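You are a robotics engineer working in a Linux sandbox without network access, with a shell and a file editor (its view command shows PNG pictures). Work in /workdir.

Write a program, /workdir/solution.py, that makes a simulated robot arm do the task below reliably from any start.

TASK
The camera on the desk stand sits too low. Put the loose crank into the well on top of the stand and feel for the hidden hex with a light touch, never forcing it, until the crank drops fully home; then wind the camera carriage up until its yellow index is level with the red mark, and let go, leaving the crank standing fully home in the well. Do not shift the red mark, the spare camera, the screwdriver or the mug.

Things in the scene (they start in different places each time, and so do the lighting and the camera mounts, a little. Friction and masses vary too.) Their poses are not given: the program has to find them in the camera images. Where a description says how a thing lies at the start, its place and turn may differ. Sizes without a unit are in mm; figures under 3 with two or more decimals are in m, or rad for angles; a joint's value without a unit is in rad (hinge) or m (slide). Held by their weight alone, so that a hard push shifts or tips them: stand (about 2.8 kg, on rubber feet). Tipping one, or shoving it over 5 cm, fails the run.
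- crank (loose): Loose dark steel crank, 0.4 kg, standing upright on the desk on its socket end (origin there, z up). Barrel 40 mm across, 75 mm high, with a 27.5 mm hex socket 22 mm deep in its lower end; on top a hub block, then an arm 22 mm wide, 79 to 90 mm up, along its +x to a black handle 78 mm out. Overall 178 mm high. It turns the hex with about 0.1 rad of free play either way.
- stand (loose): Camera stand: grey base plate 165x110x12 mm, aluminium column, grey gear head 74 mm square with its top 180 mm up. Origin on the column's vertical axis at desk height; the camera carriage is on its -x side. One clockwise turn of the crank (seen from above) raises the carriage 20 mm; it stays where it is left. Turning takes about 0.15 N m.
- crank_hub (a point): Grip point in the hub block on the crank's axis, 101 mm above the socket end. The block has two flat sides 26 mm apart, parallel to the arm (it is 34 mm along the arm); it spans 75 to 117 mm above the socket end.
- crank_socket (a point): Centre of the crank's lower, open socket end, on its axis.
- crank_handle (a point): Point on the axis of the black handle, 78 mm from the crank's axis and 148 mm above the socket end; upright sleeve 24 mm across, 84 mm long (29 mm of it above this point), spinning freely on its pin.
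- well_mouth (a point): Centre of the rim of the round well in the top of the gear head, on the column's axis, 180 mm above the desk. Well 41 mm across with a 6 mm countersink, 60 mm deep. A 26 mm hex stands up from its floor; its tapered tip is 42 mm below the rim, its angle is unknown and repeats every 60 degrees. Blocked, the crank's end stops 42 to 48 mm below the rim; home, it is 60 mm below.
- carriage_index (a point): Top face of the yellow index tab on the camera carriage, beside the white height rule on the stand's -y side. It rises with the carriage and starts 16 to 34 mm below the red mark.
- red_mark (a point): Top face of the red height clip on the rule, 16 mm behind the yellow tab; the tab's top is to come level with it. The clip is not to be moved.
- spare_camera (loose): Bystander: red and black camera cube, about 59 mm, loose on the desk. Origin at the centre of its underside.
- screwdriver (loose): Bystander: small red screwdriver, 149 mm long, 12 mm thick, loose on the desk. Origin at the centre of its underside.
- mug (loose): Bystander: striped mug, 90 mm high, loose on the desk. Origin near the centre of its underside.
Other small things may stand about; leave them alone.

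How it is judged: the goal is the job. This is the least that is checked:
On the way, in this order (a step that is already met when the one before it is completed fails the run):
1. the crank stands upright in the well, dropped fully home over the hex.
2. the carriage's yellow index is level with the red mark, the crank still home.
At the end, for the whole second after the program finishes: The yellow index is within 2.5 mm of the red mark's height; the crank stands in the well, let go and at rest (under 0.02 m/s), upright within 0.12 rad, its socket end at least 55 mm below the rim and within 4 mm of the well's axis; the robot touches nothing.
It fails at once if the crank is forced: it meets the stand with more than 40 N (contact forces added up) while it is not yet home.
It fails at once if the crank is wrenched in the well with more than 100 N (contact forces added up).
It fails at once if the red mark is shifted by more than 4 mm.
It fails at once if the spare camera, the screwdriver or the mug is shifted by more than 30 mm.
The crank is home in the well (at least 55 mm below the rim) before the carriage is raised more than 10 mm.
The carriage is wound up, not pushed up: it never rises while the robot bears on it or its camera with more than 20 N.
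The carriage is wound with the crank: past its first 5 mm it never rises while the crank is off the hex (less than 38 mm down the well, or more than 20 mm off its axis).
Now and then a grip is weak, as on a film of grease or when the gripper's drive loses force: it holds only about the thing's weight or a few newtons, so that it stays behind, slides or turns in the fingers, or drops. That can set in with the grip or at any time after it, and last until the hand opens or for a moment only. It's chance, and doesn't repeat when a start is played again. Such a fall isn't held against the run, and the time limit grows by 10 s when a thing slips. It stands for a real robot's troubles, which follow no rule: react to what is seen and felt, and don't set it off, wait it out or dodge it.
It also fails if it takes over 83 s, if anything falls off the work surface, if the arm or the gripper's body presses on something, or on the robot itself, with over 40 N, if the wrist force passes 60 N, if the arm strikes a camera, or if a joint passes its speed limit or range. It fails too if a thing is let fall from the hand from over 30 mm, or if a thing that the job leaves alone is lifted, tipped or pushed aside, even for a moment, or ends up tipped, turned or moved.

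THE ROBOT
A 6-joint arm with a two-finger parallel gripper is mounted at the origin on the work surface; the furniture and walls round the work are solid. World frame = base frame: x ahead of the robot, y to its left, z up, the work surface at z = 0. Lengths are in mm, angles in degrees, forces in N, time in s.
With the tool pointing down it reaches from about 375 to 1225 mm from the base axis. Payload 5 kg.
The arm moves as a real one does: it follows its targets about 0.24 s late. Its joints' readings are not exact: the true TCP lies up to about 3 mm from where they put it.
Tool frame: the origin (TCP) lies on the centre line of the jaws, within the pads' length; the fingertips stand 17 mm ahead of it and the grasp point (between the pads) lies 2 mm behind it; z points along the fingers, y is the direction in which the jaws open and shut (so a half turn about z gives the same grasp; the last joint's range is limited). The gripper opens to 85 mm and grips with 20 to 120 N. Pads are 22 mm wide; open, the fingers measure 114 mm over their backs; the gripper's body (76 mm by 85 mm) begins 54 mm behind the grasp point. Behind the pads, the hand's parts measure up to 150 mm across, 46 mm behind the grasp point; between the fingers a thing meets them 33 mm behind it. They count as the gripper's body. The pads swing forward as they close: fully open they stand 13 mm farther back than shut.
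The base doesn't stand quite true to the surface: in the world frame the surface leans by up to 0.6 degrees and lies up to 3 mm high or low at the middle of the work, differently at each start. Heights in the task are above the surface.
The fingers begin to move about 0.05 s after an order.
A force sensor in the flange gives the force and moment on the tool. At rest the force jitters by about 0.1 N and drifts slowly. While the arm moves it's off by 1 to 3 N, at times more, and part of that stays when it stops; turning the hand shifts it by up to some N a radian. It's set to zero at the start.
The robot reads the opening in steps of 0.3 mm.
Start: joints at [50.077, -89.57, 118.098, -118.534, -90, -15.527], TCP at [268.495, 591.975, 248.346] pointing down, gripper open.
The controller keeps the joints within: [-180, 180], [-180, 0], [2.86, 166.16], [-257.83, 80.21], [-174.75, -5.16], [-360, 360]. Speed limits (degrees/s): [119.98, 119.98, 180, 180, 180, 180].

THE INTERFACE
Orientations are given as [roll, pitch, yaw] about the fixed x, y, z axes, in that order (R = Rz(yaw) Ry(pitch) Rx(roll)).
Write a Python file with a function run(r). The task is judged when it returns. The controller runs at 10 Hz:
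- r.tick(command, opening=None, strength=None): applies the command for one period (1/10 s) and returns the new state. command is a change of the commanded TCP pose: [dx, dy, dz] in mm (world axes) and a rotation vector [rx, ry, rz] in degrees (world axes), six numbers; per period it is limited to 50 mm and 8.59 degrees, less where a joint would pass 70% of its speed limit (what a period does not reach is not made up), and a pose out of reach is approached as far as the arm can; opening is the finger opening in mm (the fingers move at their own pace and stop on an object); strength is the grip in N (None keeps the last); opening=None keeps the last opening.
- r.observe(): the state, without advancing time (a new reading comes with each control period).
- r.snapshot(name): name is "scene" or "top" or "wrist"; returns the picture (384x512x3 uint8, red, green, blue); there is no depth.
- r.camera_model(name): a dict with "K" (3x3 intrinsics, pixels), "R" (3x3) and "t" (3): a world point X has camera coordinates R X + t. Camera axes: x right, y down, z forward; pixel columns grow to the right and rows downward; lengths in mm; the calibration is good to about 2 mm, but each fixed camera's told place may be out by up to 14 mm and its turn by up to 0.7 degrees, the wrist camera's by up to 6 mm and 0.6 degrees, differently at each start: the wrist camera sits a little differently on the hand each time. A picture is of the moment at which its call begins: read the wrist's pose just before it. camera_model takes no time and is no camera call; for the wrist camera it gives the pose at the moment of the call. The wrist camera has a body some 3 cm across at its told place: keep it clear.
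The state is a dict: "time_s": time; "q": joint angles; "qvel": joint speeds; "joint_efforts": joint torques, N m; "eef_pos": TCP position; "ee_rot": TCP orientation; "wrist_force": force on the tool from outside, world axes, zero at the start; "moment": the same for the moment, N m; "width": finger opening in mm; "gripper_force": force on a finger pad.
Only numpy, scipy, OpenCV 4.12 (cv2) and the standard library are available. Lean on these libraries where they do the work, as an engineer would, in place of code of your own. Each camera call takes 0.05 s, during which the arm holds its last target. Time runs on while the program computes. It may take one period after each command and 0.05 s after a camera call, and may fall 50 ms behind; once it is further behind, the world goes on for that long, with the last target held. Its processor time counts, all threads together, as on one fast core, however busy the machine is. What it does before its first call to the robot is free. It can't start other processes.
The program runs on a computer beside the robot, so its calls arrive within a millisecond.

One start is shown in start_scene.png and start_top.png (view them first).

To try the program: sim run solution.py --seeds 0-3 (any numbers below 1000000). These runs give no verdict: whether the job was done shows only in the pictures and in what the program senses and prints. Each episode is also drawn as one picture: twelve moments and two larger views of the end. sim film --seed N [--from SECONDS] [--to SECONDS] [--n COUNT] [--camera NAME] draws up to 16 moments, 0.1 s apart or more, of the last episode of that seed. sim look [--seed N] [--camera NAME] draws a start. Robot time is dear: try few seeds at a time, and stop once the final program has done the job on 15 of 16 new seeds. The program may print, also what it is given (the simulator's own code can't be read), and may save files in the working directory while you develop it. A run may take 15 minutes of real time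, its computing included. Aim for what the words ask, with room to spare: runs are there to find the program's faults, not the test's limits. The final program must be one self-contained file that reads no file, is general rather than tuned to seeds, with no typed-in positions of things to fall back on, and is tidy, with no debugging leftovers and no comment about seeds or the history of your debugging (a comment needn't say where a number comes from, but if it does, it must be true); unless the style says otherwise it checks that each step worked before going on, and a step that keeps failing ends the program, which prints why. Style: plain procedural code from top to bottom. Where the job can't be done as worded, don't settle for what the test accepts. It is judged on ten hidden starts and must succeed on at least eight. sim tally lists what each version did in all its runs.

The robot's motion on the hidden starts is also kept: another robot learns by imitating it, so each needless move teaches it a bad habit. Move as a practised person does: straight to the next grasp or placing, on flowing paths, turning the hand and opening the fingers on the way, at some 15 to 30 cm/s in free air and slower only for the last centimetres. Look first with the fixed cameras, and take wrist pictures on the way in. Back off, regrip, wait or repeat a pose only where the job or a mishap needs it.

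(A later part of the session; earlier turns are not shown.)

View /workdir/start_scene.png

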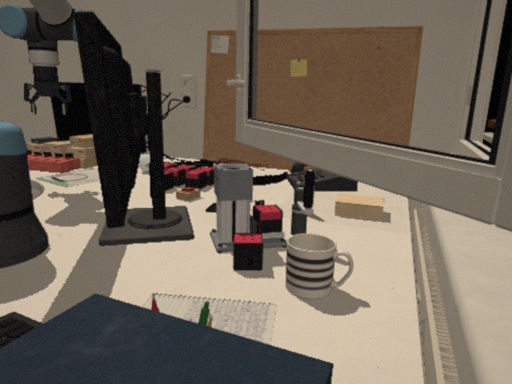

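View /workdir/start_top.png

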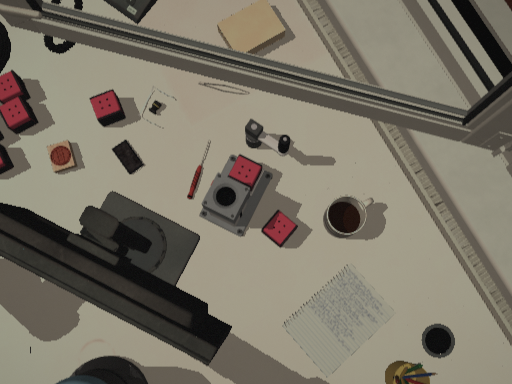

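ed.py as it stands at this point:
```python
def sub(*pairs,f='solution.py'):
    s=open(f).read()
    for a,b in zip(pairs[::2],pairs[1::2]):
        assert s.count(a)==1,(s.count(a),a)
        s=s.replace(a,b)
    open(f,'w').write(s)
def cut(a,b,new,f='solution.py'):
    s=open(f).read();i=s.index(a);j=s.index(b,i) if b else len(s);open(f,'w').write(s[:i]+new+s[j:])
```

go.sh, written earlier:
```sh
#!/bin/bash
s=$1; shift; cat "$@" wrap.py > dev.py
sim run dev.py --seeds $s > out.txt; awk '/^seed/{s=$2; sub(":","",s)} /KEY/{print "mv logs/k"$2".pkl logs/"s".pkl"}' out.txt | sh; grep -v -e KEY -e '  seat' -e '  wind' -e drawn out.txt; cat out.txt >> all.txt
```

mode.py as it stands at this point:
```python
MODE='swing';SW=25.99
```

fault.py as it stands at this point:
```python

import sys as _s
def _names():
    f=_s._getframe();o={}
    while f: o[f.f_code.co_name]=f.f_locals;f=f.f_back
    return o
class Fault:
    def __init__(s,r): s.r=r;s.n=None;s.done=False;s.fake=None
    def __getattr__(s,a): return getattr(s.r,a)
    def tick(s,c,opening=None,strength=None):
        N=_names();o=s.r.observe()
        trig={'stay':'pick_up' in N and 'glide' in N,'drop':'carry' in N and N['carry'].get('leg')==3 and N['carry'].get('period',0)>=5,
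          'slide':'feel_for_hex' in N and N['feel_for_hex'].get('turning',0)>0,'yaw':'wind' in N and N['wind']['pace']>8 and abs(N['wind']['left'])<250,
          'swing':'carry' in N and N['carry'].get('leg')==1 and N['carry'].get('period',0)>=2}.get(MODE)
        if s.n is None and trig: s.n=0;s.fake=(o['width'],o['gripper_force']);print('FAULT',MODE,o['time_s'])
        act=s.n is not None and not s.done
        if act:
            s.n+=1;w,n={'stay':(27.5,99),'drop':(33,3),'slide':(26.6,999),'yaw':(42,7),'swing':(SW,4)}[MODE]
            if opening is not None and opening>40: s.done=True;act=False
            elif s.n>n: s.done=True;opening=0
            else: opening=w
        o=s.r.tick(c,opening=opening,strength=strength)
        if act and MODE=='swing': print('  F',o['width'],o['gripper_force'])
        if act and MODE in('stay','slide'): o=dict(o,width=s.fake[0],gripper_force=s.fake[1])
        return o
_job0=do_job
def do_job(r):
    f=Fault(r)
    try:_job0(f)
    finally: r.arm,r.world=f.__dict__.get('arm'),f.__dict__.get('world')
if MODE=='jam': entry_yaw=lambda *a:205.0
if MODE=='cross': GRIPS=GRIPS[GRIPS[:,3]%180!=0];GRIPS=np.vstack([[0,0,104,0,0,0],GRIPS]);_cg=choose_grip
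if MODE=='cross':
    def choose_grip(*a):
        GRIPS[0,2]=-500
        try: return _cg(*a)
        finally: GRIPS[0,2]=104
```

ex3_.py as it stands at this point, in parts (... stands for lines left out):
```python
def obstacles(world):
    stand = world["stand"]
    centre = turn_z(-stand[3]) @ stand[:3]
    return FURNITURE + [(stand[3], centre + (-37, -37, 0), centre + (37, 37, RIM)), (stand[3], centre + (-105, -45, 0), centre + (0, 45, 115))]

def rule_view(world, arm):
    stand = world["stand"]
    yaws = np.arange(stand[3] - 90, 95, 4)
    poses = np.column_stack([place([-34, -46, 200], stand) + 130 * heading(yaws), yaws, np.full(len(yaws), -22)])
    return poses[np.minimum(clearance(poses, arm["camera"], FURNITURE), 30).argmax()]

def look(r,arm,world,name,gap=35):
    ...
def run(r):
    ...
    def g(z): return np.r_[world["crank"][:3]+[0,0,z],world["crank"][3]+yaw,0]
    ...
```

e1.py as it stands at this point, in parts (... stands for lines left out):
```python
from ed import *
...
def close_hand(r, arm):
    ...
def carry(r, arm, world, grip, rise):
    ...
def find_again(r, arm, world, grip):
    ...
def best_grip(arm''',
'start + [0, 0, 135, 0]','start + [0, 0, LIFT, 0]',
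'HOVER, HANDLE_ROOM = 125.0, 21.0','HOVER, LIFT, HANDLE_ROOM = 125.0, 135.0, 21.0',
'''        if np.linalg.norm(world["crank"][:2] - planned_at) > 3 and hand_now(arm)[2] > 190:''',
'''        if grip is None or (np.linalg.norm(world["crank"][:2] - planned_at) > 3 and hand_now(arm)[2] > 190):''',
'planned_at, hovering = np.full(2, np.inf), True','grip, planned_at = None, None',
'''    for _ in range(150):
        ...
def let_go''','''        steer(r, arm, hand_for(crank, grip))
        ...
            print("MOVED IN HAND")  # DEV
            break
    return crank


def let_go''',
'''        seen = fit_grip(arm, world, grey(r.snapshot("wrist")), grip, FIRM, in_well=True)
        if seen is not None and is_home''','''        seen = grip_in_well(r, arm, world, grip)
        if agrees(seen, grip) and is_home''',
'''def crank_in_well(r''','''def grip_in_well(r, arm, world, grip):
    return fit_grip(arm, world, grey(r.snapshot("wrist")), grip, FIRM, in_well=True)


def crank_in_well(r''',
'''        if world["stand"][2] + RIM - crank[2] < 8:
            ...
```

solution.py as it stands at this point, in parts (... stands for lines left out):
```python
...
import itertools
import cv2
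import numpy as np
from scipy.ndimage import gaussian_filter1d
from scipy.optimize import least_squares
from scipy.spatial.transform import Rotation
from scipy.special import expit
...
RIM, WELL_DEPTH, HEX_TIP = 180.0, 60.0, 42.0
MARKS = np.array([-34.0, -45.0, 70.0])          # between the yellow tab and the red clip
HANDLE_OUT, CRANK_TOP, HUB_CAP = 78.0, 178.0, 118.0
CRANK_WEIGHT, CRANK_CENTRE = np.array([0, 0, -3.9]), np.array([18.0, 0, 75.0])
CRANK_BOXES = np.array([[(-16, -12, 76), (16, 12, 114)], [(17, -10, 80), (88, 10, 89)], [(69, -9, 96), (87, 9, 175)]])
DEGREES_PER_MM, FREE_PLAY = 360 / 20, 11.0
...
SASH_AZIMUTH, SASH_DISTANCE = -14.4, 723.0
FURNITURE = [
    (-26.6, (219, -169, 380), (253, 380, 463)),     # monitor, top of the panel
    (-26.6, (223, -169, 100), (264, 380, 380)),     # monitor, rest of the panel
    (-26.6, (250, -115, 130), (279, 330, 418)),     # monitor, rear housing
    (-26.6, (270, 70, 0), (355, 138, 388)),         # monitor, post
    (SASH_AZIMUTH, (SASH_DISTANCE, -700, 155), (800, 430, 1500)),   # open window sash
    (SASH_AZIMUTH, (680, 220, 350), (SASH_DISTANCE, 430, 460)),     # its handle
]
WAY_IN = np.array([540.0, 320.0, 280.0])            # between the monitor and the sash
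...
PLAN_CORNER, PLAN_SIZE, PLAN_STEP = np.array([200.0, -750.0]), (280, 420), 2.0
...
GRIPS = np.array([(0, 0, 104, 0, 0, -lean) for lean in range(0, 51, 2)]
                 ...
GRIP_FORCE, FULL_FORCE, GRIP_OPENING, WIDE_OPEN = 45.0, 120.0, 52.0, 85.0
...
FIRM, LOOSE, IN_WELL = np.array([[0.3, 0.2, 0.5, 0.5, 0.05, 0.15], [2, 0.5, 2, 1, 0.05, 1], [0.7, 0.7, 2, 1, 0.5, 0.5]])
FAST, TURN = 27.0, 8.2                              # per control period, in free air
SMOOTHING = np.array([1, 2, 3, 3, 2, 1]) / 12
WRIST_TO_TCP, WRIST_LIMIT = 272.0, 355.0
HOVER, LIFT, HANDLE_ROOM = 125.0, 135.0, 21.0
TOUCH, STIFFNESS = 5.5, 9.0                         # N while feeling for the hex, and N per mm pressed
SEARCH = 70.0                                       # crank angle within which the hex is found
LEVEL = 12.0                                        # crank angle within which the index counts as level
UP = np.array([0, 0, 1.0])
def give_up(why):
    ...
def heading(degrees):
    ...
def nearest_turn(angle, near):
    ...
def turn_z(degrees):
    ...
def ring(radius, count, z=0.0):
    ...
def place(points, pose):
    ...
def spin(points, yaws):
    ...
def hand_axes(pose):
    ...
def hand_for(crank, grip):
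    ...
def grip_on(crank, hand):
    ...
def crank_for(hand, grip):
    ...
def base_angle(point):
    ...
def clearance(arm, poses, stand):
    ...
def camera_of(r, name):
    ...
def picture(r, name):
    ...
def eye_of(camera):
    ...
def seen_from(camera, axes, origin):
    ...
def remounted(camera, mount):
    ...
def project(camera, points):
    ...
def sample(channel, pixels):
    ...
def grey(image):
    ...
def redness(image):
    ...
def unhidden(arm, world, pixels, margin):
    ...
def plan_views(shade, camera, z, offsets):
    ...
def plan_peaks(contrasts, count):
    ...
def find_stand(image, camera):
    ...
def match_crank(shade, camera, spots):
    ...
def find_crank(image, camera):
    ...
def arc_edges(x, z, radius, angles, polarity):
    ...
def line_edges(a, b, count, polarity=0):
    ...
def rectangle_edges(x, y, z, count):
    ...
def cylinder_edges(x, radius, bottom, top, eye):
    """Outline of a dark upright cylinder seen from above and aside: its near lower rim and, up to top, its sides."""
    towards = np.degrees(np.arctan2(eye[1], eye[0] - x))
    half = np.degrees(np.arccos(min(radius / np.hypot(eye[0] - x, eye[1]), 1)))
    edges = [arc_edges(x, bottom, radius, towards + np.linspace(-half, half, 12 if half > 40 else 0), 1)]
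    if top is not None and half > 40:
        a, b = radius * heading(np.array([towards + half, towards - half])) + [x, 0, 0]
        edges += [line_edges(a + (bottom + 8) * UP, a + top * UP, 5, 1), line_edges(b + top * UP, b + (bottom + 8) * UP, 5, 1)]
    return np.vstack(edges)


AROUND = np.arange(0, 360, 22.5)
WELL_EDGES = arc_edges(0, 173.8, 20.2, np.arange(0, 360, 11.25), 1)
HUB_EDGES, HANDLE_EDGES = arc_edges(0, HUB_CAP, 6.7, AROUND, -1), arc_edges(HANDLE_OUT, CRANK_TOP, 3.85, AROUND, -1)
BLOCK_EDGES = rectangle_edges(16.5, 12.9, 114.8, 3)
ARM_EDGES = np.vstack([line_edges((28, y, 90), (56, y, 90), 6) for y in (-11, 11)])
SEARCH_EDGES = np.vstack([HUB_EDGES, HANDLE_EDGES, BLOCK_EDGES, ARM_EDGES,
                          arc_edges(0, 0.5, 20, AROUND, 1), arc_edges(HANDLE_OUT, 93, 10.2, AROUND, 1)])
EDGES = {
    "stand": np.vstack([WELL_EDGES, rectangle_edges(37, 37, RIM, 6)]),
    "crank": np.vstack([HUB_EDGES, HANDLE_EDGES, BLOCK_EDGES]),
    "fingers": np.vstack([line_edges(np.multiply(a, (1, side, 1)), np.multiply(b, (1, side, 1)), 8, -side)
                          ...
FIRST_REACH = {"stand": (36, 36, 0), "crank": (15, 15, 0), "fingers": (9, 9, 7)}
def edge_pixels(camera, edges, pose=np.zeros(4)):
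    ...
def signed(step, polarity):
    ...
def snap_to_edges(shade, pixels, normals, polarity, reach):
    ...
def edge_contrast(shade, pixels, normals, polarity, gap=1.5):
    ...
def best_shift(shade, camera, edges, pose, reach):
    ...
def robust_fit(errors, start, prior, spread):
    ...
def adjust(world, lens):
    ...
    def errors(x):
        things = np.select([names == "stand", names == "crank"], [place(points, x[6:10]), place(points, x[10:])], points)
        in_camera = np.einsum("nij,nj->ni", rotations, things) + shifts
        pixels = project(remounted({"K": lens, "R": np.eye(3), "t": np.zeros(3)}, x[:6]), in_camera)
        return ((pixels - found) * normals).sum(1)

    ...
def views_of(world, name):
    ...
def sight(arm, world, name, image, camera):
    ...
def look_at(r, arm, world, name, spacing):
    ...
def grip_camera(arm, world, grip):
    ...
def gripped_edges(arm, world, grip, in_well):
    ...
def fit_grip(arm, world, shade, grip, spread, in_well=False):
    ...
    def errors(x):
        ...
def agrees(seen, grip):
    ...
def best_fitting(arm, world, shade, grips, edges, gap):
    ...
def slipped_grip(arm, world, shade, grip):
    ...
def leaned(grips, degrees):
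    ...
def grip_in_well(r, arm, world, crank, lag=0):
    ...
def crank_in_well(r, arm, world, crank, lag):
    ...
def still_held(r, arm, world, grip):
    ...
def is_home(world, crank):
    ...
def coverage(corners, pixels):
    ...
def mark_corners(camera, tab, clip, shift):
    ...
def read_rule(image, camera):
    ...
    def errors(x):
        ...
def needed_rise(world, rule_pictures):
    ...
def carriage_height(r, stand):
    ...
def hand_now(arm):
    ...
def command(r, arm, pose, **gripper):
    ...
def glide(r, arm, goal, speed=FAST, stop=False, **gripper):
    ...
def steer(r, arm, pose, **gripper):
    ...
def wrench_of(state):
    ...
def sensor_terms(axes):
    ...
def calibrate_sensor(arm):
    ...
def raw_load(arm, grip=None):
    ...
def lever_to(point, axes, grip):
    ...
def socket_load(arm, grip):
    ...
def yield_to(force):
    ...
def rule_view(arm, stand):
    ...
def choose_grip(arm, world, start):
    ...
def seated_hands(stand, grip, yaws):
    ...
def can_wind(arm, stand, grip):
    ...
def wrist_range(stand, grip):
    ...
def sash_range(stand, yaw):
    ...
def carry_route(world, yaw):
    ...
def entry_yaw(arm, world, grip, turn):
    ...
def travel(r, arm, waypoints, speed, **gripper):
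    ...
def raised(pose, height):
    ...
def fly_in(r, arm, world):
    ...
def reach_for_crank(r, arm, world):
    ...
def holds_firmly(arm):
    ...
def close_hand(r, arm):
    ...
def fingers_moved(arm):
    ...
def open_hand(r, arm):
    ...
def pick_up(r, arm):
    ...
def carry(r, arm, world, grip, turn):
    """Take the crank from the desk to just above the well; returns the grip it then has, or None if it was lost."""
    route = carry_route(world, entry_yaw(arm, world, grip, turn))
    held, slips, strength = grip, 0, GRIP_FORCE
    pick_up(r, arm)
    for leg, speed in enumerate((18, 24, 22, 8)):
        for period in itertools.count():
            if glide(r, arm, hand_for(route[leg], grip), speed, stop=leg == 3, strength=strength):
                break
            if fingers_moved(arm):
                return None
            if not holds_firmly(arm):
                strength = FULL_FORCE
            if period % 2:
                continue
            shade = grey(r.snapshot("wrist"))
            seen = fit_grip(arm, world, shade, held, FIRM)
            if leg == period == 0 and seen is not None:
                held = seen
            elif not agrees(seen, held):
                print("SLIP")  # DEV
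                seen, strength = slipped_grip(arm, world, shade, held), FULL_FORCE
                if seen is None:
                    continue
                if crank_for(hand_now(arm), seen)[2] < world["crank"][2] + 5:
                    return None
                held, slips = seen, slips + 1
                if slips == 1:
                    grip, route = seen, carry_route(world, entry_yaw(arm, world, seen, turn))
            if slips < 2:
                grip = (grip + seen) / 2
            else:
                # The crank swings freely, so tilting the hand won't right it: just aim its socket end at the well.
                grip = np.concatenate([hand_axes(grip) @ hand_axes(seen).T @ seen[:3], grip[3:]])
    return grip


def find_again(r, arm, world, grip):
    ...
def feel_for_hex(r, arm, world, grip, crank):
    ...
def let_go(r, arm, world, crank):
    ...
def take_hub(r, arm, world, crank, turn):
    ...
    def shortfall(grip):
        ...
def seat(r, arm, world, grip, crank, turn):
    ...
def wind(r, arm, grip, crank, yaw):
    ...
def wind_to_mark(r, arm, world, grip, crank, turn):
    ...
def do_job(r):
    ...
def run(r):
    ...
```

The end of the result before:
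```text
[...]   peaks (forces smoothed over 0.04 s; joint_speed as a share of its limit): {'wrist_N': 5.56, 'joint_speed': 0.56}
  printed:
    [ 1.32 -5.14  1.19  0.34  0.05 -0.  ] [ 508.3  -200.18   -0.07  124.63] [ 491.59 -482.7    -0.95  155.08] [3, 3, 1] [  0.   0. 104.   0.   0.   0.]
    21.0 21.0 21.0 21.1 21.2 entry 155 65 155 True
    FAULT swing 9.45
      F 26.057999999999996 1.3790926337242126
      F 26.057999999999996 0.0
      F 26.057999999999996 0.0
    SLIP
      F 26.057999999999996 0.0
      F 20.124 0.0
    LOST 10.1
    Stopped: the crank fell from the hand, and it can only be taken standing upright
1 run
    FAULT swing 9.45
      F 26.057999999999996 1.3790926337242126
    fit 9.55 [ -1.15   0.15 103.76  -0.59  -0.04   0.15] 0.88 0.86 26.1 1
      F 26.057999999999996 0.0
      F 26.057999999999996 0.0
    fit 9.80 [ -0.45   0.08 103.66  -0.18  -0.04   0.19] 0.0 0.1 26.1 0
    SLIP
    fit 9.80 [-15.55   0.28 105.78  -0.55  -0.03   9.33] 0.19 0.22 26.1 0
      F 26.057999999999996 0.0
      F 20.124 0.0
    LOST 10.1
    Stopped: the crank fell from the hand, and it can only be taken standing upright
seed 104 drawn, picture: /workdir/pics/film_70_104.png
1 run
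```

```bash
cd /workdir && sed -i "s/'swing':(SW,4)/'swing':(SW,2)/" fault.py; echo "MODE='swing';SW=25.99" > mode.py; ./go.sh 104 solution.py mode.py fault.py post.py | grep -v " grip ";  grep -A45 FAULT out.txt | cut -c1-120
```

```text
seed 104: ran (13.15 s)
  peaks (forces smoothed over 0.04 s; joint_speed as a share of its limit): {'wrist_N': 5.56, 'joint_speed': 0.56}
  printed:
    [ 1.32 -5.14  1.19  0.34  0.05 -0.  ] [ 508.3  -200.18   -0.07  124.63] [ 491.59 -482.7    -0.95  155.08] [3, 3, 1] [  0.   0. 104.   0.   0.   0.]
    21.0 21.0 21.0 21.1 21.2 entry 155 65 155 True
    FAULT swing 9.45
      F 26.057999999999996 1.3790926337242126
      F 26.057999999999996 0.0
      F 20.124 0.0
    LOST 9.8
    Stopped: the wrist camera missed the well or the crank
1 run
    FAULT swing 9.45
      F 26.057999999999996 1.3790926337242126
    fit 9.55 [ -1.15   0.15 103.76  -0.59  -0.04   0.15] 0.88 0.86 26.1 1
      F 26.057999999999996 0.0
      F 20.124 0.0
    LOST 9.8
    grip [  0.   0. 104.   0.   0.   0.] 10 [ 491.59 -482.7   103.05  155.08    0.      0.  ]
    Stopped: the wrist camera missed the well or the crank
seed 104 drawn, picture: /workdir/pics/film_71_104.png
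1 run
```

```bash
cd /workdir && sed -i "s/'swing':(SW,2)/'swing':(SW,5)/" fault.py; echo "MODE='swing';SW=25.94" > mode.py; ./go.sh 104 solution.py mode.py fault.py post.py | grep -v " grip ";  grep -A45 FAULT out.txt | cut -c1-120
```

```text
seed 104: ran (11.5 s)
  peaks (forces smoothed over 0.04 s; joint_speed as a share of its limit): {'wrist_N': 5.56, 'joint_speed': 0.56}
  printed:
    [ 1.32 -5.14  1.19  0.34  0.05 -0.  ] [ 508.3  -200.18   -0.07  124.63] [ 491.59 -482.7    -0.95  155.08] [3, 3, 1] [  0.   0. 104.   0.   0.   0.]
    21.0 21.0 21.0 21.1 21.2 entry 155 65 155 True
    FAULT swing 9.45
      F 26.057999999999996 3.7015997618436813
      F 26.057999999999996 2.1755967289209366
      F 26.057999999999996 0.0
    SLIP
    room -25 entry 155 77 155 False
      F 26.057999999999996 0.0
      F 26.057999999999996 0.0
    SLIP
      F 20.124 0.0
    LOST 10.2
    Stopped: the crank fell from the hand, and it can only be taken standing upright
1 run
    FAULT swing 9.45
      F 26.057999999999996 3.7015997618436813
    fit 9.55 [ -1.04   0.13 103.4   -0.49  -0.04   0.22] 0.88 0.84 26.1 4
      F 26.057999999999996 2.1755967289209366
      F 26.057999999999996 0.0
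    fit 9.80 [ -0.93   0.39 104.87  -0.69  -0.01   0.05] 0.06 0.12 26.1 0
    SLIP
    fit 9.80 [ -9.98   0.31 138.3   -0.05  -0.05 -17.08] 1.0 0.94 26.1 0
    room -25 entry 155 77 155 False
      F 26.057999999999996 0.0
      F 26.057999999999996 0.0
    fit 10.05 [ -9.87   0.3  138.11  -0.14  -0.06 -17.18] 0.0 0.0 26.1 0
    SLIP
    fit 10.05 [-13.02   0.05 117.43  -1.09  -0.06 -51.98] 0.0 0.29 26.1 0
      F 20.124 0.0
    LOST 10.2
    Stopped: the crank fell from the hand, and it can only be taken standing upright
seed 104 drawn, picture: /workdir/pics/film_72_104.png
1 run
```

```bash
cd /workdir && python - <<'E'
from ed import *
sub('enumerate((18, 24, 22, 8))','enumerate((21, 27, 22, 8))')
E
cp solution.py devsol.py; grep -v '# DEV' devsol.py > solution.py; python -m pyflakes solution.py 2>&1 | head; awk 'length>120{print FILENAME": "FNR": "length}' solution.py; sed -n '1,62p;420,530p;690,1090p' solution.py
```

```text
solution.py: 298: 127
solution.py: 369: 121
solution.py: 474: 123
solution.py: 816: 125
solution.py: 923: 123
"""Put the loose crank into the stand's well, feel for the hex and wind the carriage up to the red mark.

Lengths are in mm, angles in degrees. A thing's pose is [x, y, z, yaw]. A hand pose is
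[x, y, z, yaw, roll, tilt]: with roll and tilt zero the tool points down; tilt is about the jaw axis, and
yaw is not wrapped. A grip is a hand pose in the crank's frame. The crank is held by its hub throughout
and wound with the last joint.
"""
import itertools

import cv2
import numpy as np
from scipy.ndimage import gaussian_filter1d
from scipy.optimize import least_squares
from scipy.spatial.transform import Rotation
from scipy.special import expit

cv2.setNumThreads(1)

# Stand and crank, in their own frames.
RIM, WELL_DEPTH, HEX_TIP = 180.0, 60.0, 42.0
MARKS = np.array([-34.0, -45.0, 70.0])          # between the yellow tab and the red clip
HANDLE_OUT, CRANK_TOP, HUB_CAP = 78.0, 178.0, 118.0
CRANK_WEIGHT, CRANK_CENTRE = np.array([0, 0, -3.9]), np.array([18.0, 0, 75.0])
CRANK_BOXES = np.array([[(-16, -12, 76), (16, 12, 114)], [(17, -10, 80), (88, 10, 89)], [(69, -9, 96), (87, 9, 175)]])
DEGREES_PER_MM, FREE_PLAY = 360 / 20, 11.0

# Fixed furniture that the arm keeps clear of: (azimuth of the box's x axis, low corner, high corner).
SASH_AZIMUTH, SASH_DISTANCE = -14.4, 723.0
FURNITURE = [
    (-26.6, (219, -169, 380), (253, 380, 463)),     # monitor, top of the panel
    (-26.6, (223, -169, 100), (264, 380, 380)),     # monitor, rest of the panel
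    (-26.6, (250, -115, 130), (279, 330, 418)),     # monitor, rear housing
    (-26.6, (270, 70, 0), (355, 138, 388)),         # monitor, post
    (SASH_AZIMUTH, (SASH_DISTANCE, -700, 155), (800, 430, 1500)),   # open window sash
    (SASH_AZIMUTH, (680, 220, 350), (SASH_DISTANCE, 430, 460)),     # its handle
]
WAY_IN = np.array([540.0, 320.0, 280.0])            # between the monitor and the sash

# Part of the desk that is searched in the top picture.
PLAN_CORNER, PLAN_SIZE, PLAN_STEP = np.array([200.0, -750.0]), (280, 420), 2.0

# Grips on the hub's flats, leaning away from the handle or a little towards it.
GRIPS = np.array([(0, 0, 104, 0, 0, -lean) for lean in range(0, 51, 2)]
                 + [(-lean**2 / 60, 0, 104 + 0.46 * lean, 180, 0, -lean) for lean in range(0, 29, 2)], float)
GRIP_FORCE, FULL_FORCE, GRIP_OPENING, WIDE_OPEN = 45.0, 120.0, 52.0, 85.0

# How far a grip may be from its guess: held firmly, after a slip, and with the crank free in the well.
FIRM, LOOSE, IN_WELL = np.array([[0.3, 0.2, 0.5, 0.5, 0.05, 0.15], [2, 0.5, 2, 1, 0.05, 1], [0.7, 0.7, 2, 1, 0.5, 0.5]])

FAST, TURN = 27.0, 8.2                              # per control period, in free air
SMOOTHING = np.array([1, 2, 3, 3, 2, 1]) / 12
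WRIST_TO_TCP, WRIST_LIMIT = 272.0, 355.0
HOVER, LIFT, HANDLE_ROOM = 125.0, 135.0, 21.0
TOUCH, STIFFNESS = 5.5, 9.0                         # N while feeling for the hex, and N per mm pressed
SEARCH = 70.0                                       # crank angle within which the hex is found
LEVEL = 12.0                                        # crank angle within which the index counts as level
UP = np.array([0, 0, 1.0])


def give_up(why):
    raise RuntimeError(why)

        return False
    arm["eyes"][name] = eye
    sight(arm, world, name, *picture(r, "wrist"))
    return True


# ---------------------------------------------------------------- the crank in the hand

def grip_camera(arm, world, grip):
    """The wrist camera's model in the frame of a crank held with this grip."""
    axes = hand_axes(grip)
    return seen_from(remounted(arm["camera"], world["mount"]), axes.T, -axes.T @ grip[:3])


def gripped_edges(arm, world, grip, in_well):
    """The crank's edges that the wrist camera can see with this grip, the hub's cap first."""
    camera = grip_camera(arm, world, grip)
    eye = eye_of(camera)
    edges = np.vstack([HANDLE_EDGES, ARM_EDGES, cylinder_edges(HANDLE_OUT, 10.2, 93, None, eye),
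                       BLOCK_EDGES if in_well else cylinder_edges(0, 20, 0.5, 45, eye)])
    points = edges[:, None, None, :3]
    crossings = (CRANK_BOXES - points) / (eye - points)
    entry, leave = crossings.min(2).max(2), crossings.max(2).min(2)
    visible = ~((entry < leave) & (leave > 0)).any(1) & unhidden(arm, world, project(camera, edges[:, :3]), 1)
    return np.vstack([HUB_EDGES, edges[visible]])


def fit_grip(arm, world, shade, grip, spread, in_well=False):
    """The grip near this one that fits the wrist picture, or None if too few of the crank's edges agree with it."""
    def errors(x):
        return ((project(grip_camera(arm, world, x), edges[:, :3]) - found) * normals).sum(1) * good

    fitted = grip
    for reach in (7, 4, 2):
        edges = gripped_edges(arm, world, fitted, in_well)
        pixels, normals = edge_pixels(grip_camera(arm, world, fitted), edges)
        found, good = snap_to_edges(shade, pixels, normals, edges[:, 6], reach)
        fitted = robust_fit(errors, fitted, grip, spread)
    agreeing = good & (np.abs(errors(fitted)) < 1.2)
    cap, rest = np.split(agreeing[edges[:, 6] != 0], [len(HUB_EDGES)])
    return fitted if cap.mean() > 0.55 and rest.sum() >= 0.45 * len(rest) - 1 else None


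def agrees(seen, grip):
    return seen is not None and abs(seen[2] - grip[2]) < 3


def best_fitting(arm, world, shade, grips, edges, gap):
    """Which of these grips puts the crank's edges on the most contrast."""
    camera, axes = remounted(arm["camera"], world["mount"]), hand_axes(grips)
    pixels = project(camera, (edges[:, :3] - grips[:, None, :3]) @ axes)
    along = project(camera, (edges[:, :3] + edges[:, 3:6] - grips[:, None, :3]) @ axes) - pixels
    normals = along[..., ::-1] * [-1, 1] / np.maximum(np.linalg.norm(along, axis=2, keepdims=True), 1e-6)
    in_view = unhidden(arm, world, pixels.reshape(-1, 2), 0).reshape(pixels.shape[:2])
    contrast = edge_contrast(shade, pixels, normals, edges[:, 6], gap) + edge_contrast(shade, pixels, normals, edges[:, 6])
    return (contrast * in_view).sum(1).argmax()


def slipped_grip(arm, world, shade, grip):
    """The grip after the crank has slid or swung between the pads, or None if it is no longer there."""
    slides = np.array([(x, 0, z, 0, 0, 0) for x in range(-14, 15) for z in range(-20, 34)])
    grip = grip + slides[best_fitting(arm, world, shade, grip + slides, HUB_EDGES, 2.5)]
    cap = hand_axes(grip).T @ (HUB_CAP * UP - grip[:3])
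    sightline = cap - eye_of(arm["camera"])
    grips = np.repeat(grip + np.outer(np.arange(-40, 40, 0.5), [0, 0, 0, 0, 0, 1]), 9, 0)
    caps = cap + np.outer(np.tile(np.linspace(-0.05, 0.05, 9), len(grips) // 9), sightline)
    grips[:, :3] = HUB_CAP * UP - np.einsum("nij,nj->ni", hand_axes(grips), caps)
    return fit_grip(arm, world, shade, grips[best_fitting(arm, world, shade, grips, SEARCH_EDGES, 4)], LOOSE)


def leaned(grips, degrees):
    """The same hand poses relative to a crank that leans in the well, towards its handle, by this angle."""
    lean, pivot = Rotation.from_euler("y", -degrees, degrees=True), 25 * UP
    angles = (lean * Rotation.from_euler("ZXY", grips[:, 3:], degrees=True)).as_euler("ZXY", degrees=True)
    return np.column_stack([lean.apply(grips[:, :3] - pivot) + pivot, nearest_turn(angles, grips[:, 3:])])


def grip_in_well(r, arm, world, crank, lag=0):
    """The hand's pose relative to a crank standing in the well at about this pose, but at any depth, or None."""
    shade, hand, grips = grey(r.snapshot("wrist")), hand_now(arm), []
    heights = world["stand"][2] + RIM - WELL_DEPTH + np.arange(-3, 24, 0.5)
    by_height = np.array([grip_on([*crank[:2], z, crank[3]], hand) for z in heights])
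    by_yaw = np.array([grip_on([*crank[:3], crank[3] + turn], hand) for turn in np.arange(-4, 8 + lag, 0.6)])
    for lean in np.arange(-0.6, 3.1, 0.6):
        by_yaw[:, 2] = by_height[best_fitting(arm, world, shade, leaned(by_height, lean), HUB_EDGES, 2.5), 2]
        grips.extend(leaned(by_yaw, lean))
    best = best_fitting(arm, world, shade, np.array(grips), np.vstack([EDGES["crank"], ARM_EDGES]), 2.5)
    return fit_grip(arm, world, shade, grips[best], IN_WELL, in_well=True)


def crank_in_well(r, arm, world, crank, lag):
    """The pose of the crank standing free in the well, or None, given its axis and a yaw it may have lagged behind."""
    for attempt in range(4):
        steer(r, arm, arm["pose"])
        grip = grip_in_well(r, arm, world, crank, lag + attempt * FREE_PLAY)
        if grip is not None:
            crank = np.append(crank[:2], crank_for(hand_now(arm), grip)[2:])
            if is_home(world, crank):
                crank[2] = world["stand"][2] + RIM - WELL_DEPTH
            return crank
    return None


def still_held(r, arm, world, grip):
    """Whether the crank in the well is still where this grip has it."""
    return not fingers_moved(arm) and agrees(fit_grip(arm, world, grey(r.snapshot("wrist")), grip, FIRM, True), grip)


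def is_home(world, crank):
    return world["stand"][2] + RIM - crank[2] > WELL_DEPTH - 6.5

    """A hand pose that shows the rule as squarely as the sash allows."""
    poses = np.array([[*(place(MARKS, stand) + 130 * (heading(yaw) + UP)), yaw, 0, 22]
                      for yaw in np.arange(min(stand[3] - 90, 94), 95, 4)])
    return poses[np.minimum(clearance(arm, poses, stand), 30).argmax()]


def choose_grip(arm, world, start):
    """The most upright grip on the standing crank that leaves the arm room, and that room."""
    grips = GRIPS.copy()
    grips[:, 3] = nearest_turn(world["crank"][3] + grips[:, 3], 170) - world["crank"][3]
    hands = np.array([hand_for(world["crank"], grip) for grip in grips])
    above = hands + [0, 0, HOVER, 0, 0, 0]
    paths = np.concatenate([np.linspace(start, above, 4)[2:], np.linspace(above, hands, 3)[1:]])
    room = clearance(arm, paths, world["stand"]).min(0)
    lean = np.abs(grips[:, 5])
    turning = np.abs(hands[:, 3] - start[3]) + np.maximum(200 - hands[:, 3], 0)    # now, and later for the winding
    cost = 20 * (lean > 0) + 0.5 * lean + 0.05 * turning + 3 * np.maximum(16 - room, 0) + 12 * np.maximum(7 - room, 0)
    return grips[cost.argmin()], room[cost.argmin()]


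def seated_hands(stand, grip, yaws):
    return [hand_for(np.append(stand[:3] + (RIM - WELL_DEPTH) * UP, yaw), grip) for yaw in yaws]


def can_wind(arm, stand, grip):
    """Whether this grip is central and upright enough, and leaves the arm the room, to turn the crank right round."""
    if abs(grip[5]) > 11 or np.hypot(*grip[:2]) > 5 or abs(grip[2] - GRIPS[0, 2]) > 9:
        return False
    return abs(grip[5]) < 1.5 or clearance(arm, seated_hands(stand, grip, range(0, 360, 20)), stand).min() > 18


def wrist_range(stand, grip):
    """The crank's least and greatest yaw in the well that the last joint allows with this grip."""
    return base_angle(stand[:3]) - grip[3] + np.array([-1, 1]) * (WRIST_LIMIT - 0.7 * abs(grip[5]))


def sash_range(stand, yaw):
    """The crank's least and greatest yaw in the well, around this one, that keep its handle off the sash."""
    space = SASH_DISTANCE - heading(SASH_AZIMUTH) @ stand[:3] - HANDLE_ROOM
    if space >= HANDLE_OUT:
        return -np.inf, np.inf
    away, half = nearest_turn(SASH_AZIMUTH + 180, yaw), 180 - np.degrees(np.arccos(space / HANDLE_OUT))
    return away - half, away + half


def carry_route(world, yaw):
    """Crank poses from the desk to just above the well."""
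    start, mouth = world["crank"], world["stand"][:3] + RIM * UP
    away = (start[:3] - mouth) * [1, 1, 0]
    near = min(100 / np.linalg.norm(away), 1)
    return np.array([start + [0, 0, LIFT, 0], [*(mouth + near * away + 35 * UP), yaw + 0.6 * near * (start[3] - yaw)],
                     [*(mouth + 28 * UP), yaw], [*(mouth + 10 * UP), yaw]])


def entry_yaw(arm, world, grip, turn):
    """The crank's yaw at the well: one that leaves the last joint its travel, and the handle and the arm their room."""
    stand, start = world["stand"], world["crank"][3]
    low, high = wrist_range(stand, grip)
    yaws = np.arange(high - 330, high + 1, 10) if can_wind(arm, stand, grip) else np.arange(high - 370, high, 10)
    yaws = np.append(yaws, np.clip(start, yaws[0], yaws[-1]))
    least, most = np.array([sash_range(stand, yaw) for yaw in yaws]).T
    cost = (0.1 * np.abs(yaws - start) + 30 * (yaws < min(low + turn + SEARCH, high - 10))
            + 1000 * ((yaws - SEARCH < least) | (yaws > most)))
    if abs(grip[5]) > 1.5:
        hands = []
        for yaw in yaws:
            route = carry_route(world, yaw)
            hands.append([hand_for(pose, grip) for pose in [*route, (route[0] + route[1]) / 2]]
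                         + seated_hands(stand, grip, np.linspace(yaw, yaw - SEARCH, 4)))
        room = clearance(arm, hands, stand).min(1)
        cost += 3 * np.maximum(25 - room, 0) + 12 * np.maximum(10 - room, 0)
    return yaws[cost.argmin()]


# ---------------------------------------------------------------- the steps of the job

def travel(r, arm, waypoints, speed, **gripper):
    """Glide through the waypoints and stop at the last."""
    for number, waypoint in enumerate(waypoints, 1):
        while not glide(r, arm, waypoint, speed, stop=number == len(waypoints), **gripper):
            pass


def raised(pose, height):
    return np.concatenate([pose[:3] + height * UP, pose[3:]])


def fly_in(r, arm, world):
    """Pass the monitor and the rule and cross the well towards the crank; returns the pictures of the rule."""
    view, rule_pictures = rule_view(arm, world["stand"]), []
    while not glide(r, arm, np.array([*WAY_IN, view[3], 0, 8])):
        pass
    backdrop = r.snapshot("wrist")
    over_well = np.array([*(world["stand"][:3] + [-15, 20, 245]), view[3], 0, 0])
    grip, _ = choose_grip(arm, world, over_well)
    over_well[3] += np.clip(world["crank"][3] + grip[3] - view[3], 0, 70)
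    for goal, speed in ((view, FAST), (over_well, 22)):
        while not glide(r, arm, goal, speed):
            camera = camera_of(r, "wrist")
            marks, eye = place([MARKS], world["stand"]), eye_of(camera)
            sightline = eye - marks[0]
            if (np.linalg.norm(sightline) < 400 and np.hypot(*sightline[:2]) > 0.7 * sightline[2]
                    and np.linalg.norm(eye - arm["eyes"].get("rule", 0)) > 22 and len(rule_pictures) < 5
                    and unhidden(arm, world, project(camera, marks), 8).all()):
                arm["eyes"]["rule"] = eye
                rule_pictures.append(picture(r, "wrist"))
                if not views_of(world, "fingers"):
                    sight(arm, world, "fingers", np.maximum(backdrop, rule_pictures[-1][0]), arm["camera"])
            else:
                look_at(r, arm, world, "stand", 35)
    return rule_pictures


def reach_for_crank(r, arm, world):
    """Bring the open hand down over the hub, sighting well and crank on the way; returns the grip."""
    grip, planned_at = None, None
    while True:
        if grip is None or (np.linalg.norm(world["crank"][:2] - planned_at) > 3 and hand_now(arm)[2] > 190):
            planned_at = world["crank"][:2]
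            grip, room = choose_grip(arm, world, arm["trail"][-1])
            hovering = True
        goal, sighted = hand_for(world["crank"], grip), views_of(world, "stand") and views_of(world, "crank")
        if hovering:
            hovering = not glide(r, arm, raised(goal, HOVER), 24)
        elif not sighted or room < -8:
            if glide(r, arm, raised(goal, HOVER - 25), 10, stop=True):
                give_up("there is no room to grip the crank" if sighted else "the wrist camera missed the well or the crank")
        elif glide(r, arm, goal, 15, stop=True, opening=GRIP_OPENING if hand_now(arm)[2] < goal[2] + 85 else WIDE_OPEN):
            look_at(r, arm, world, "crank", 25)
            return grip_on(world["crank"], arm["pose"]) * [1, 0, 1, 0, 0, 0] + grip * [0, 0, 0, 1, 1, 1]
        if views_of(world, "stand") < 3 and look_at(r, arm, world, "stand", 30):
            continue
        if views_of(world, "stand") and hand_now(arm)[2] > goal[2] + 65:
            look_at(r, arm, world, "crank", 30 if views_of(world, "crank") else 5)


def holds_firmly(arm):
    return arm["state"]["gripper_force"] > 0.6 * GRIP_FORCE


def close_hand(r, arm):
    """Close on the hub, afresh if the grip feels weak."""
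    for _ in range(3):
        for _ in range(9):
            before = arm["state"]["width"]
            steer(r, arm, arm["pose"], opening=0, strength=GRIP_FORCE)
            arm["held_width"] = arm["state"]["width"]
            if 22 < arm["held_width"] < 29 and before - arm["held_width"] < 0.5 and holds_firmly(arm):
                return
        open_hand(r, arm)
    give_up("the fingers get no firm grip on the hub")


def fingers_moved(arm):
    return abs(arm["state"]["width"] - arm["held_width"]) > 3


def open_hand(r, arm):
    for _ in range(10):
        steer(r, arm, arm["pose"], opening=GRIP_OPENING, strength=GRIP_FORCE)
        if arm["state"]["width"] > GRIP_OPENING - 8:
            break


def pick_up(r, arm):
    """Close on the hub and start to lift, taking hold afresh if the grip fails before the crank has left the desk."""
    down = arm["pose"]
    for _ in range(3):
        close_hand(r, arm)
        while holds_firmly(arm):
            if hand_now(arm)[2] > down[2] + 3:
                return
            glide(r, arm, raised(down, LIFT), 18)
        for _ in range(2):
            steer(r, arm, down)
        open_hand(r, arm)
    give_up("the grip keeps failing as the crank is lifted")


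def carry(r, arm, world, grip, turn):
    """Take the crank from the desk to just above the well; returns the grip it then has, or None if it was lost."""
    route = carry_route(world, entry_yaw(arm, world, grip, turn))
    held, slips, strength = grip, 0, GRIP_FORCE
    pick_up(r, arm)
    for leg, speed in enumerate((21, 27, 22, 8)):
        for period in itertools.count():
            if glide(r, arm, hand_for(route[leg], grip), speed, stop=leg == 3, strength=strength):
                break
            if fingers_moved(arm):
                return None
            if not holds_firmly(arm):
                strength = FULL_FORCE
            if period % 2:
                continue
            shade = grey(r.snapshot("wrist"))
            seen = fit_grip(arm, world, shade, held, FIRM)
            if leg == period == 0 and seen is not None:
                held = seen
            elif not agrees(seen, held):
                seen, strength = slipped_grip(arm, world, shade, held), FULL_FORCE
                if seen is None:
                    continue
                if crank_for(hand_now(arm), seen)[2] < world["crank"][2] + 5:
                    return None
                held, slips = seen, slips + 1
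                if slips == 1:
                    grip, route = seen, carry_route(world, entry_yaw(arm, world, seen, turn))
            if slips < 2:
                grip = (grip + seen) / 2
            else:
                # The crank swings freely, so tilting the hand won't right it: just aim its socket end at the well.
                grip = np.concatenate([hand_axes(grip) @ hand_axes(seen).T @ seen[:3], grip[3:]])
    return grip


def find_again(r, arm, world, grip):
    """After losing the crank: its pose if it fell into the well, or None if it is to be sought where it stood."""
    below = crank_for(hand_now(arm), grip)
    if np.linalg.norm(below[:2] - world["stand"][:2]) < 30:
        travel(r, arm, [arm["trail"][-1]], FAST, opening=GRIP_OPENING, strength=GRIP_FORCE)
        crank = crank_in_well(r, arm, world, np.array([*world["stand"][:3], below[3] - 15]), 25)
        if crank is not None:
            return crank
    if np.linalg.norm(below[:2] - world["crank"][:2]) > 30:
        give_up("the crank fell from the hand, and it can only be taken standing upright")
    glide(r, arm, arm["trail"][-1], opening=WIDE_OPEN, strength=GRIP_FORCE)
    world["sightings"] = [sighting for sighting in world["sightings"] if sighting[0][0, 0] != "crank"]
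    return None


def feel_for_hex(r, arm, world, grip, crank):
    """Lower the crank from this pose, and turn it under a light touch, until it drops or stalls; returns its pose."""
    rim, hanging, crank = world["stand"][2] + RIM, [], crank.copy()
    lowest_yaw = max(crank[3] - SEARCH - 20, wrist_range(world["stand"], grip)[0], sash_range(world["stand"], crank[3])[0])
    turning, drag, easing, stalled = 0.0, 0.0, 0, 0
    for period in range(150):
        _, _, height, yaw = crank_for(hand_now(arm), grip)
        depth, aim = rim - height, rim - crank[2]
        if depth < -1:
            hanging.append(raw_load(arm, grip))
            arm["tare"] = np.mean(hanging[-5:], 0)
        force, torque = socket_load(arm, grip)
        on_hex = HEX_TIP - 4 < depth < HEX_TIP + 9
        stalled = stalled + 1 if force[2] > 5 and not on_hex else 0
        if (depth > WELL_DEPTH - 2.5 or stalled > (1 if depth > WELL_DEPTH - 5 else 20)
                or crank[3] <= lowest_yaw or fingers_moved(arm)):
            break
        if turning and torque - drag > 0.075:
            # The socket has caught the hex and friction on the flats holds it up: ease back into the free play.
            crank[3], easing = yaw + 4, 8
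        drag, easing = drag + 0.15 * (torque - drag), max(easing - 1, 0)
        if easing or force[2] < 1.8 or not on_hex:
            turning = 0.0
        elif force[2] > 2.5:
            turning = 2.0
        # Slow through the countersink and onto the hex's tip, and while the crank is being centred.
        pace = np.interp(aim, [0, 2, 7, 12, 35, 41, 48, 50], [2, 1.4, 1.4, 4, 4, 0.7, 0.7, 2])
        pace *= np.clip(1.5 - np.linalg.norm(force[:2]) / 4, 0.15, 1)
        crank += yield_to(force) - [0, 0, pace, turning]
        if force[2] > (1.8 if on_hex else 3.5):
            crank[2] = max(crank[2], height - ((TOUCH if on_hex else 8) - force[2]) / STIFFNESS)
        crank[2] = max(crank[2], rim - WELL_DEPTH + 0.8)
        steer(r, arm, hand_for(crank, grip))
        # In a weak grip the crank could drop home unfelt, and the search would then wind the carriage.
        if turning and period % 4 == 0 and not still_held(r, arm, world, grip):
            break
    return crank


def let_go(r, arm, world, crank):
    """Open the hand; returns the pose in which the crank is seen to stand in the well."""
    lag = 50 if fingers_moved(arm) else 0
    open_hand(r, arm)
    crank = crank_in_well(r, arm, world, crank, lag)
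    if crank is None:
        give_up("the crank is not to be seen in the well")
    return crank


def take_hub(r, arm, world, crank, turn):
    """Take the crank in the well with an upright hand that has travel for this turn; returns the grip."""
    def shortfall(grip):
        low, high = wrist_range(world["stand"], grip)
        return crank[3] > high, max(low - least, 0) + max(most - high, 0), abs(crank[3] + grip[3] - arm["pose"][3])

    least, most = sash_range(world["stand"], crank[3])
    if crank[3] - turn > least:
        least, most = crank[3] - turn, crank[3]
    grip = min((GRIPS[0] + [0, 0, 0, 180 * half_turns, 0, 0] for half_turns in range(-8, 9)), key=shortfall)
    goal, hand = hand_for(crank, grip), arm["pose"]
    if abs(goal[3] - hand[3]) > 15:
        straightened = np.array([*goal[:3], hand[3], 0, 0])
        travel(r, arm, [raised(hand, 65), raised(straightened, 75), raised(goal, 75), goal], 16)
    else:
        travel(r, arm, [goal], 15)
    steer(r, arm, goal)
    arm["tare"] = raw_load(arm)
    close_hand(r, arm)
    # On the hex's tip the crank leans, and has to be righted before it can drop.
    seen = None if is_home(world, crank) else grip_in_well(r, arm, world, crank)
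    return grip if seen is None else seen


def seat(r, arm, world, grip, crank, turn):
    """Get the crank home over the hex, taking it afresh if it slips; returns the grip and the crank's pose."""
    for _ in range(3):
        if is_home(world, crank):
            return grip, crank
        crank = feel_for_hex(r, arm, world, grip, crank)
        if is_home(world, crank_for(hand_now(arm), grip)) and still_held(r, arm, world, grip):
            return grip, crank
        if world["stand"][2] + RIM - crank[2] < 8 and not fingers_moved(arm):
            give_up("the crank does not enter the well")
        crank = let_go(r, arm, world, crank)
        grip = take_hub(r, arm, world, crank, turn + SEARCH)
    give_up("the crank does not drop home")


def wind(r, arm, grip, crank, yaw):
    """Turn the crank to this yaw, giving way to sideways force, unless it turns in the fingers; returns its pose."""
    grip, crank, pace = grip.copy(), crank.copy(), 0.0
    while abs(yaw - crank[3]) > 0.01 and not fingers_moved(arm):
        force, torque = socket_load(arm, grip)
        if np.linalg.norm(force) > 30 or abs(torque) > 1:
            steer(r, arm, hand_now(arm), opening=GRIP_OPENING)
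            give_up("the crank binds while it is wound")
        # An off-centre hand pushes one way in the world, an off-centre grip one way in the crank's frame.
        step, left = yield_to(force), yaw - crank[3]
        grip[:3] += 0.3 * turn_z(-crank[3]) @ step[:3]
        pace = min(pace + 1.5, TURN, abs(left), np.sqrt(3 * abs(left)))
        crank += 0.6 * step + [0, 0, np.clip(0.025 * (force[2] - 5), 0, 0.4), np.sign(left) * pace]
        steer(r, arm, hand_for(crank, grip))
    for _ in range(5):
        if abs(hand_now(arm)[3] - arm["pose"][3]) > 1.5:
            steer(r, arm, arm["pose"])
    return crank


def wind_to_mark(r, arm, world, grip, crank, turn):
    """Wind the seated crank clockwise by this turn, in as many strokes as it takes, and let go of it."""
    stand, goal = world["stand"], crank[3] - turn
    for _ in range(6):
        if can_wind(arm, stand, grip):
            (wrist_low, wrist_high), (sash_low, sash_high) = wrist_range(stand, grip), sash_range(stand, crank[3])
            crank = wind(r, arm, grip, crank, max(goal, wrist_low, sash_low))
            if goal + LEVEL < crank[3] < sash_low + 1 and not fingers_moved(arm):
                # The sash is in the handle's way: lift off the hex, go back by whole flats, and seat again.
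                flats = min(np.ceil((crank[3] - goal) / 60), (min(sash_high, wrist_high) - crank[3] - FREE_PLAY) // 60)
                lifted = crank + [0, 0, WELL_DEPTH - HEX_TIP + 8, 0]
                back = lifted + [0, 0, 0, 60 * flats + FREE_PLAY / 2]
                travel(r, arm, [hand_for(lifted, grip)], 5)
                back = wind(r, arm, grip, lifted, back[3])
                grip, seated = seat(r, arm, world, grip, back, crank[3] - goal)
                crank, goal = seated, goal + 60 * np.round((seated[3] - crank[3] - FREE_PLAY / 2) / 60)
                continue
        crank = let_go(r, arm, world, crank)
        if not is_home(world, crank):
            give_up("the crank is no longer home")
        if abs(crank[3] - goal) < LEVEL:
            return
        grip = take_hub(r, arm, world, crank, crank[3] - goal)
    give_up("the winding was interrupted too often")


def do_job(r):
    state = r.observe()
    pose = np.array([*state["eef_pos"], state["ee_rot"][2], 0, 0])
    arm = {"state": state, "pose": pose, "trail": [pose] * len(SMOOTHING), "eyes": {}, "idle": [],
           "camera": seen_from(camera_of(r, "wrist"), hand_axes(pose), pose[:3])}
    top = picture(r, "top")
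    world = {"stand": find_stand(*top), "crank": find_crank(*top), "mount": np.zeros(6), "sightings": []}
    if world["crank"] is None:
        give_up("there is no upright crank in the top picture")

    rule_pictures = fly_in(r, arm, world)
    grip = reach_for_crank(r, arm, world)
    steer(r, arm, arm["pose"], opening=0, strength=GRIP_FORCE)
    rise = needed_rise(world, rule_pictures)
    turn = rise * DEGREES_PER_MM + FREE_PLAY
    calibrate_sensor(arm)
    for retries in range(4):
        carried = carry(r, arm, world, grip, turn)
        if carried is not None:
            grip, crank = carried, crank_for(arm["pose"], carried)
            break
        crank = find_again(r, arm, world, grip)
        if crank is not None:
            grip = take_hub(r, arm, world, crank, turn + SEARCH)
            break
        if retries == 3:
            give_up("the crank keeps slipping from the hand")
        grip = reach_for_crank(r, arm, world)

    start_height, start_yaw = carriage_height(r, world["stand"]), crank[3]
    grip, crank = seat(r, arm, world, grip, crank, turn)
    if start_yaw - crank[3] > SEARCH:
        # The search went on for more than a flat of the hex, so it may have wound the carriage already.
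        turn -= DEGREES_PER_MM * max(carriage_height(r, world["stand"]) - start_height, 0)
    wind_to_mark(r, arm, world, grip, crank, turn)
    travel(r, arm, [raised(arm["pose"], 60)], 15)
    risen = carriage_height(r, world["stand"]) - start_height
```

```bash
cd /workdir && cat > e9.py <<'E'
from ed import *
sub('''yaw is not wrapped. A grip is a hand pose in the crank's frame. The crank is held by its hub throughout
and wound with the last joint.
''','''yaw is not wrapped. A grip is a hand pose in the crank's frame. The crank is carried and wound by its hub.

Two dicts are passed around: `arm` holds the robot's latest state, its commanded pose and its sensor
models; `world` holds the poses of stand and crank, the wrist camera's mount error and the edges seen.
''',
'''WRIST_TO_TCP, WRIST_LIMIT = 272.0, 355.0
HOVER, LIFT, HANDLE_ROOM = 125.0, 135.0, 21.0
''','''WRIST_TO_TCP, WRIST_LIMIT = 272.0, 355.0
HOVER, LIFT = 125.0, 135.0                          # above the grip on the desk: on the way in, and out
HANDLE_ROOM = 21.0                                  # between the handle's axis and the sash
''',
'''        edges += [line_edges(a + (bottom + 8) * UP, a + top * UP, 5, 1), line_edges(b + top * UP, b + (bottom + 8) * UP, 5, 1)]
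''','''        low, high = (bottom + 8) * UP, top * UP
        edges += [line_edges(a + low, a + high, 5, 1), line_edges(b + high, b + low, 5, 1)]
''',
'''        things = np.select([names == "stand", names == "crank"], [place(points, x[6:10]), place(points, x[10:])], points)
''','''        placed = [place(points, x[6:10]), place(points, x[10:])]
        things = np.select([names == "stand", names == "crank"], placed, points)
''',
'''    contrast = edge_contrast(shade, pixels, normals, edges[:, 6], gap) + edge_contrast(shade, pixels, normals, edges[:, 6])
''','''    contrast = sum(edge_contrast(shade, pixels, normals, edges[:, 6], width) for width in (gap, 1.5))
''',
'''"there is no room to grip the crank" if sighted else "the wrist camera missed the well or the crank")''',
'''"the arm has no room to grip the crank" if sighted
                        else "the wrist camera does not find the well or the upright crank")''',
'''    lowest_yaw = max(crank[3] - SEARCH - 20, wrist_range(world["stand"], grip)[0], sash_range(world["stand"], crank[3])[0])
''','''    stand = world["stand"]
    lowest_yaw = max(crank[3] - SEARCH - 20, wrist_range(stand, grip)[0], sash_range(stand, crank[3])[0])
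''',
'''    rim, hanging, crank = world["stand"][2] + RIM, [], crank.copy()
    stand = world["stand"]
''','''    stand, hanging, crank = world["stand"], [], crank.copy()
    rim = stand[2] + RIM
''',
'''def holds_firmly(arm):
    return arm["state"]["gripper_force"] > 0.6 * GRIP_FORCE

''','''def holds_firmly(arm):
    return arm["state"]["gripper_force"] > 0.6 * GRIP_FORCE


def fingers_moved(arm):
    return abs(arm["state"]["width"] - arm["held_width"]) > 3


def open_hand(r, arm):
    for _ in range(10):
        steer(r, arm, arm["pose"], opening=GRIP_OPENING, strength=GRIP_FORCE)
        if arm["state"]["width"] > GRIP_OPENING - 8:
            break

''',
'''on the hub")


def fingers_moved(arm):
    return abs(arm["state"]["width"] - arm["held_width"]) > 3


def open_hand(r, arm):
    for _ in range(10):
        steer(r, arm, arm["pose"], opening=GRIP_OPENING, strength=GRIP_FORCE)
        if arm["state"]["width"] > GRIP_OPENING - 8:
            break
''','''on the hub")
''',
'''    return not fingers_moved(arm) and agrees(fit_grip(arm, world, grey(r.snapshot("wrist")), grip, FIRM, True), grip)
''','''    seen = fit_grip(arm, world, grey(r.snapshot("wrist")), grip, FIRM, in_well=True)
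    return agrees(seen, grip) and not fingers_moved(arm)
''',
'''def is_home(world, crank):
''','''def is_home(world, crank):
    """Whether the crank is nearer its home depth than the deepest at which the hex's tip blocks it."""
''',
'''    steer(r, arm, arm["pose"], opening=0, strength=GRIP_FORCE)
    rise =''','''    steer(r, arm, arm["pose"], opening=0, strength=GRIP_FORCE)      # the fingers close while the rule is read
    rise =''','WELL_DEPTH - 6.5','WELL_DEPTH - 6',
f='devsol.py')
E
python e9.py; grep -v '# DEV' devsol.py > solution.py; awk 'length>120{print FILENAME": "FNR": "length}' solution.py; python -c "import solution"; python - <<'E'
import re
s=open('/workdir/solution.py').read()
for n in set(re.findall(r'^def (\w+)',s,re.M))|set(re.findall(r'\b[A-Z][A-Z_]{2,}\b',s)):
    if len(re.findall(r'\b'+n+r'\b',s))<2: print('unused',n)
E
sim run solution.py --seeds 200-203
```

```text
unused run
unused WARP_INVERSE_MAP
seed 200: ran (26.1 s)
  peaks (forces smoothed over 0.04 s; joint_speed as a share of its limit): {'wrist_N': 8.84, 'joint_speed': 0.57}
  printed:
    The carriage had 17.7 mm to go; the scene camera saw it rise 17.7 mm.
seed 201: ran (16.75 s)
  peaks (forces smoothed over 0.04 s; joint_speed as a share of its limit): {'wrist_N': 11.91, 'joint_speed': 0.37}
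  printed:
    Stopped: the crank does not enter the well
seed 202: ran (28.45 s)
  peaks (forces smoothed over 0.04 s; joint_speed as a share of its limit): {'wrist_N': 5.58, 'joint_speed': 0.57}
  printed:
    The carriage had 27.7 mm to go; the scene camera saw it rise 27.5 mm.
seed 203: ran (24.1 s)
  peaks (forces smoothed over 0.04 s; joint_speed as a share of its limit): {'wrist_N': 6.44, 'joint_speed': 0.53}
  printed:
    The carriage had 19.0 mm to go; the scene camera saw it rise 18.2 mm.
seed 200 drawn, picture: /workdir/pics/film_76_200.png
seed 201 drawn, picture: /workdir/pics/film_76_201.png
seed 202 drawn, picture: /workdir/pics/film_76_202.png
seed 203 drawn, picture: /workdir/pics/film_76_203.png
4 run
```

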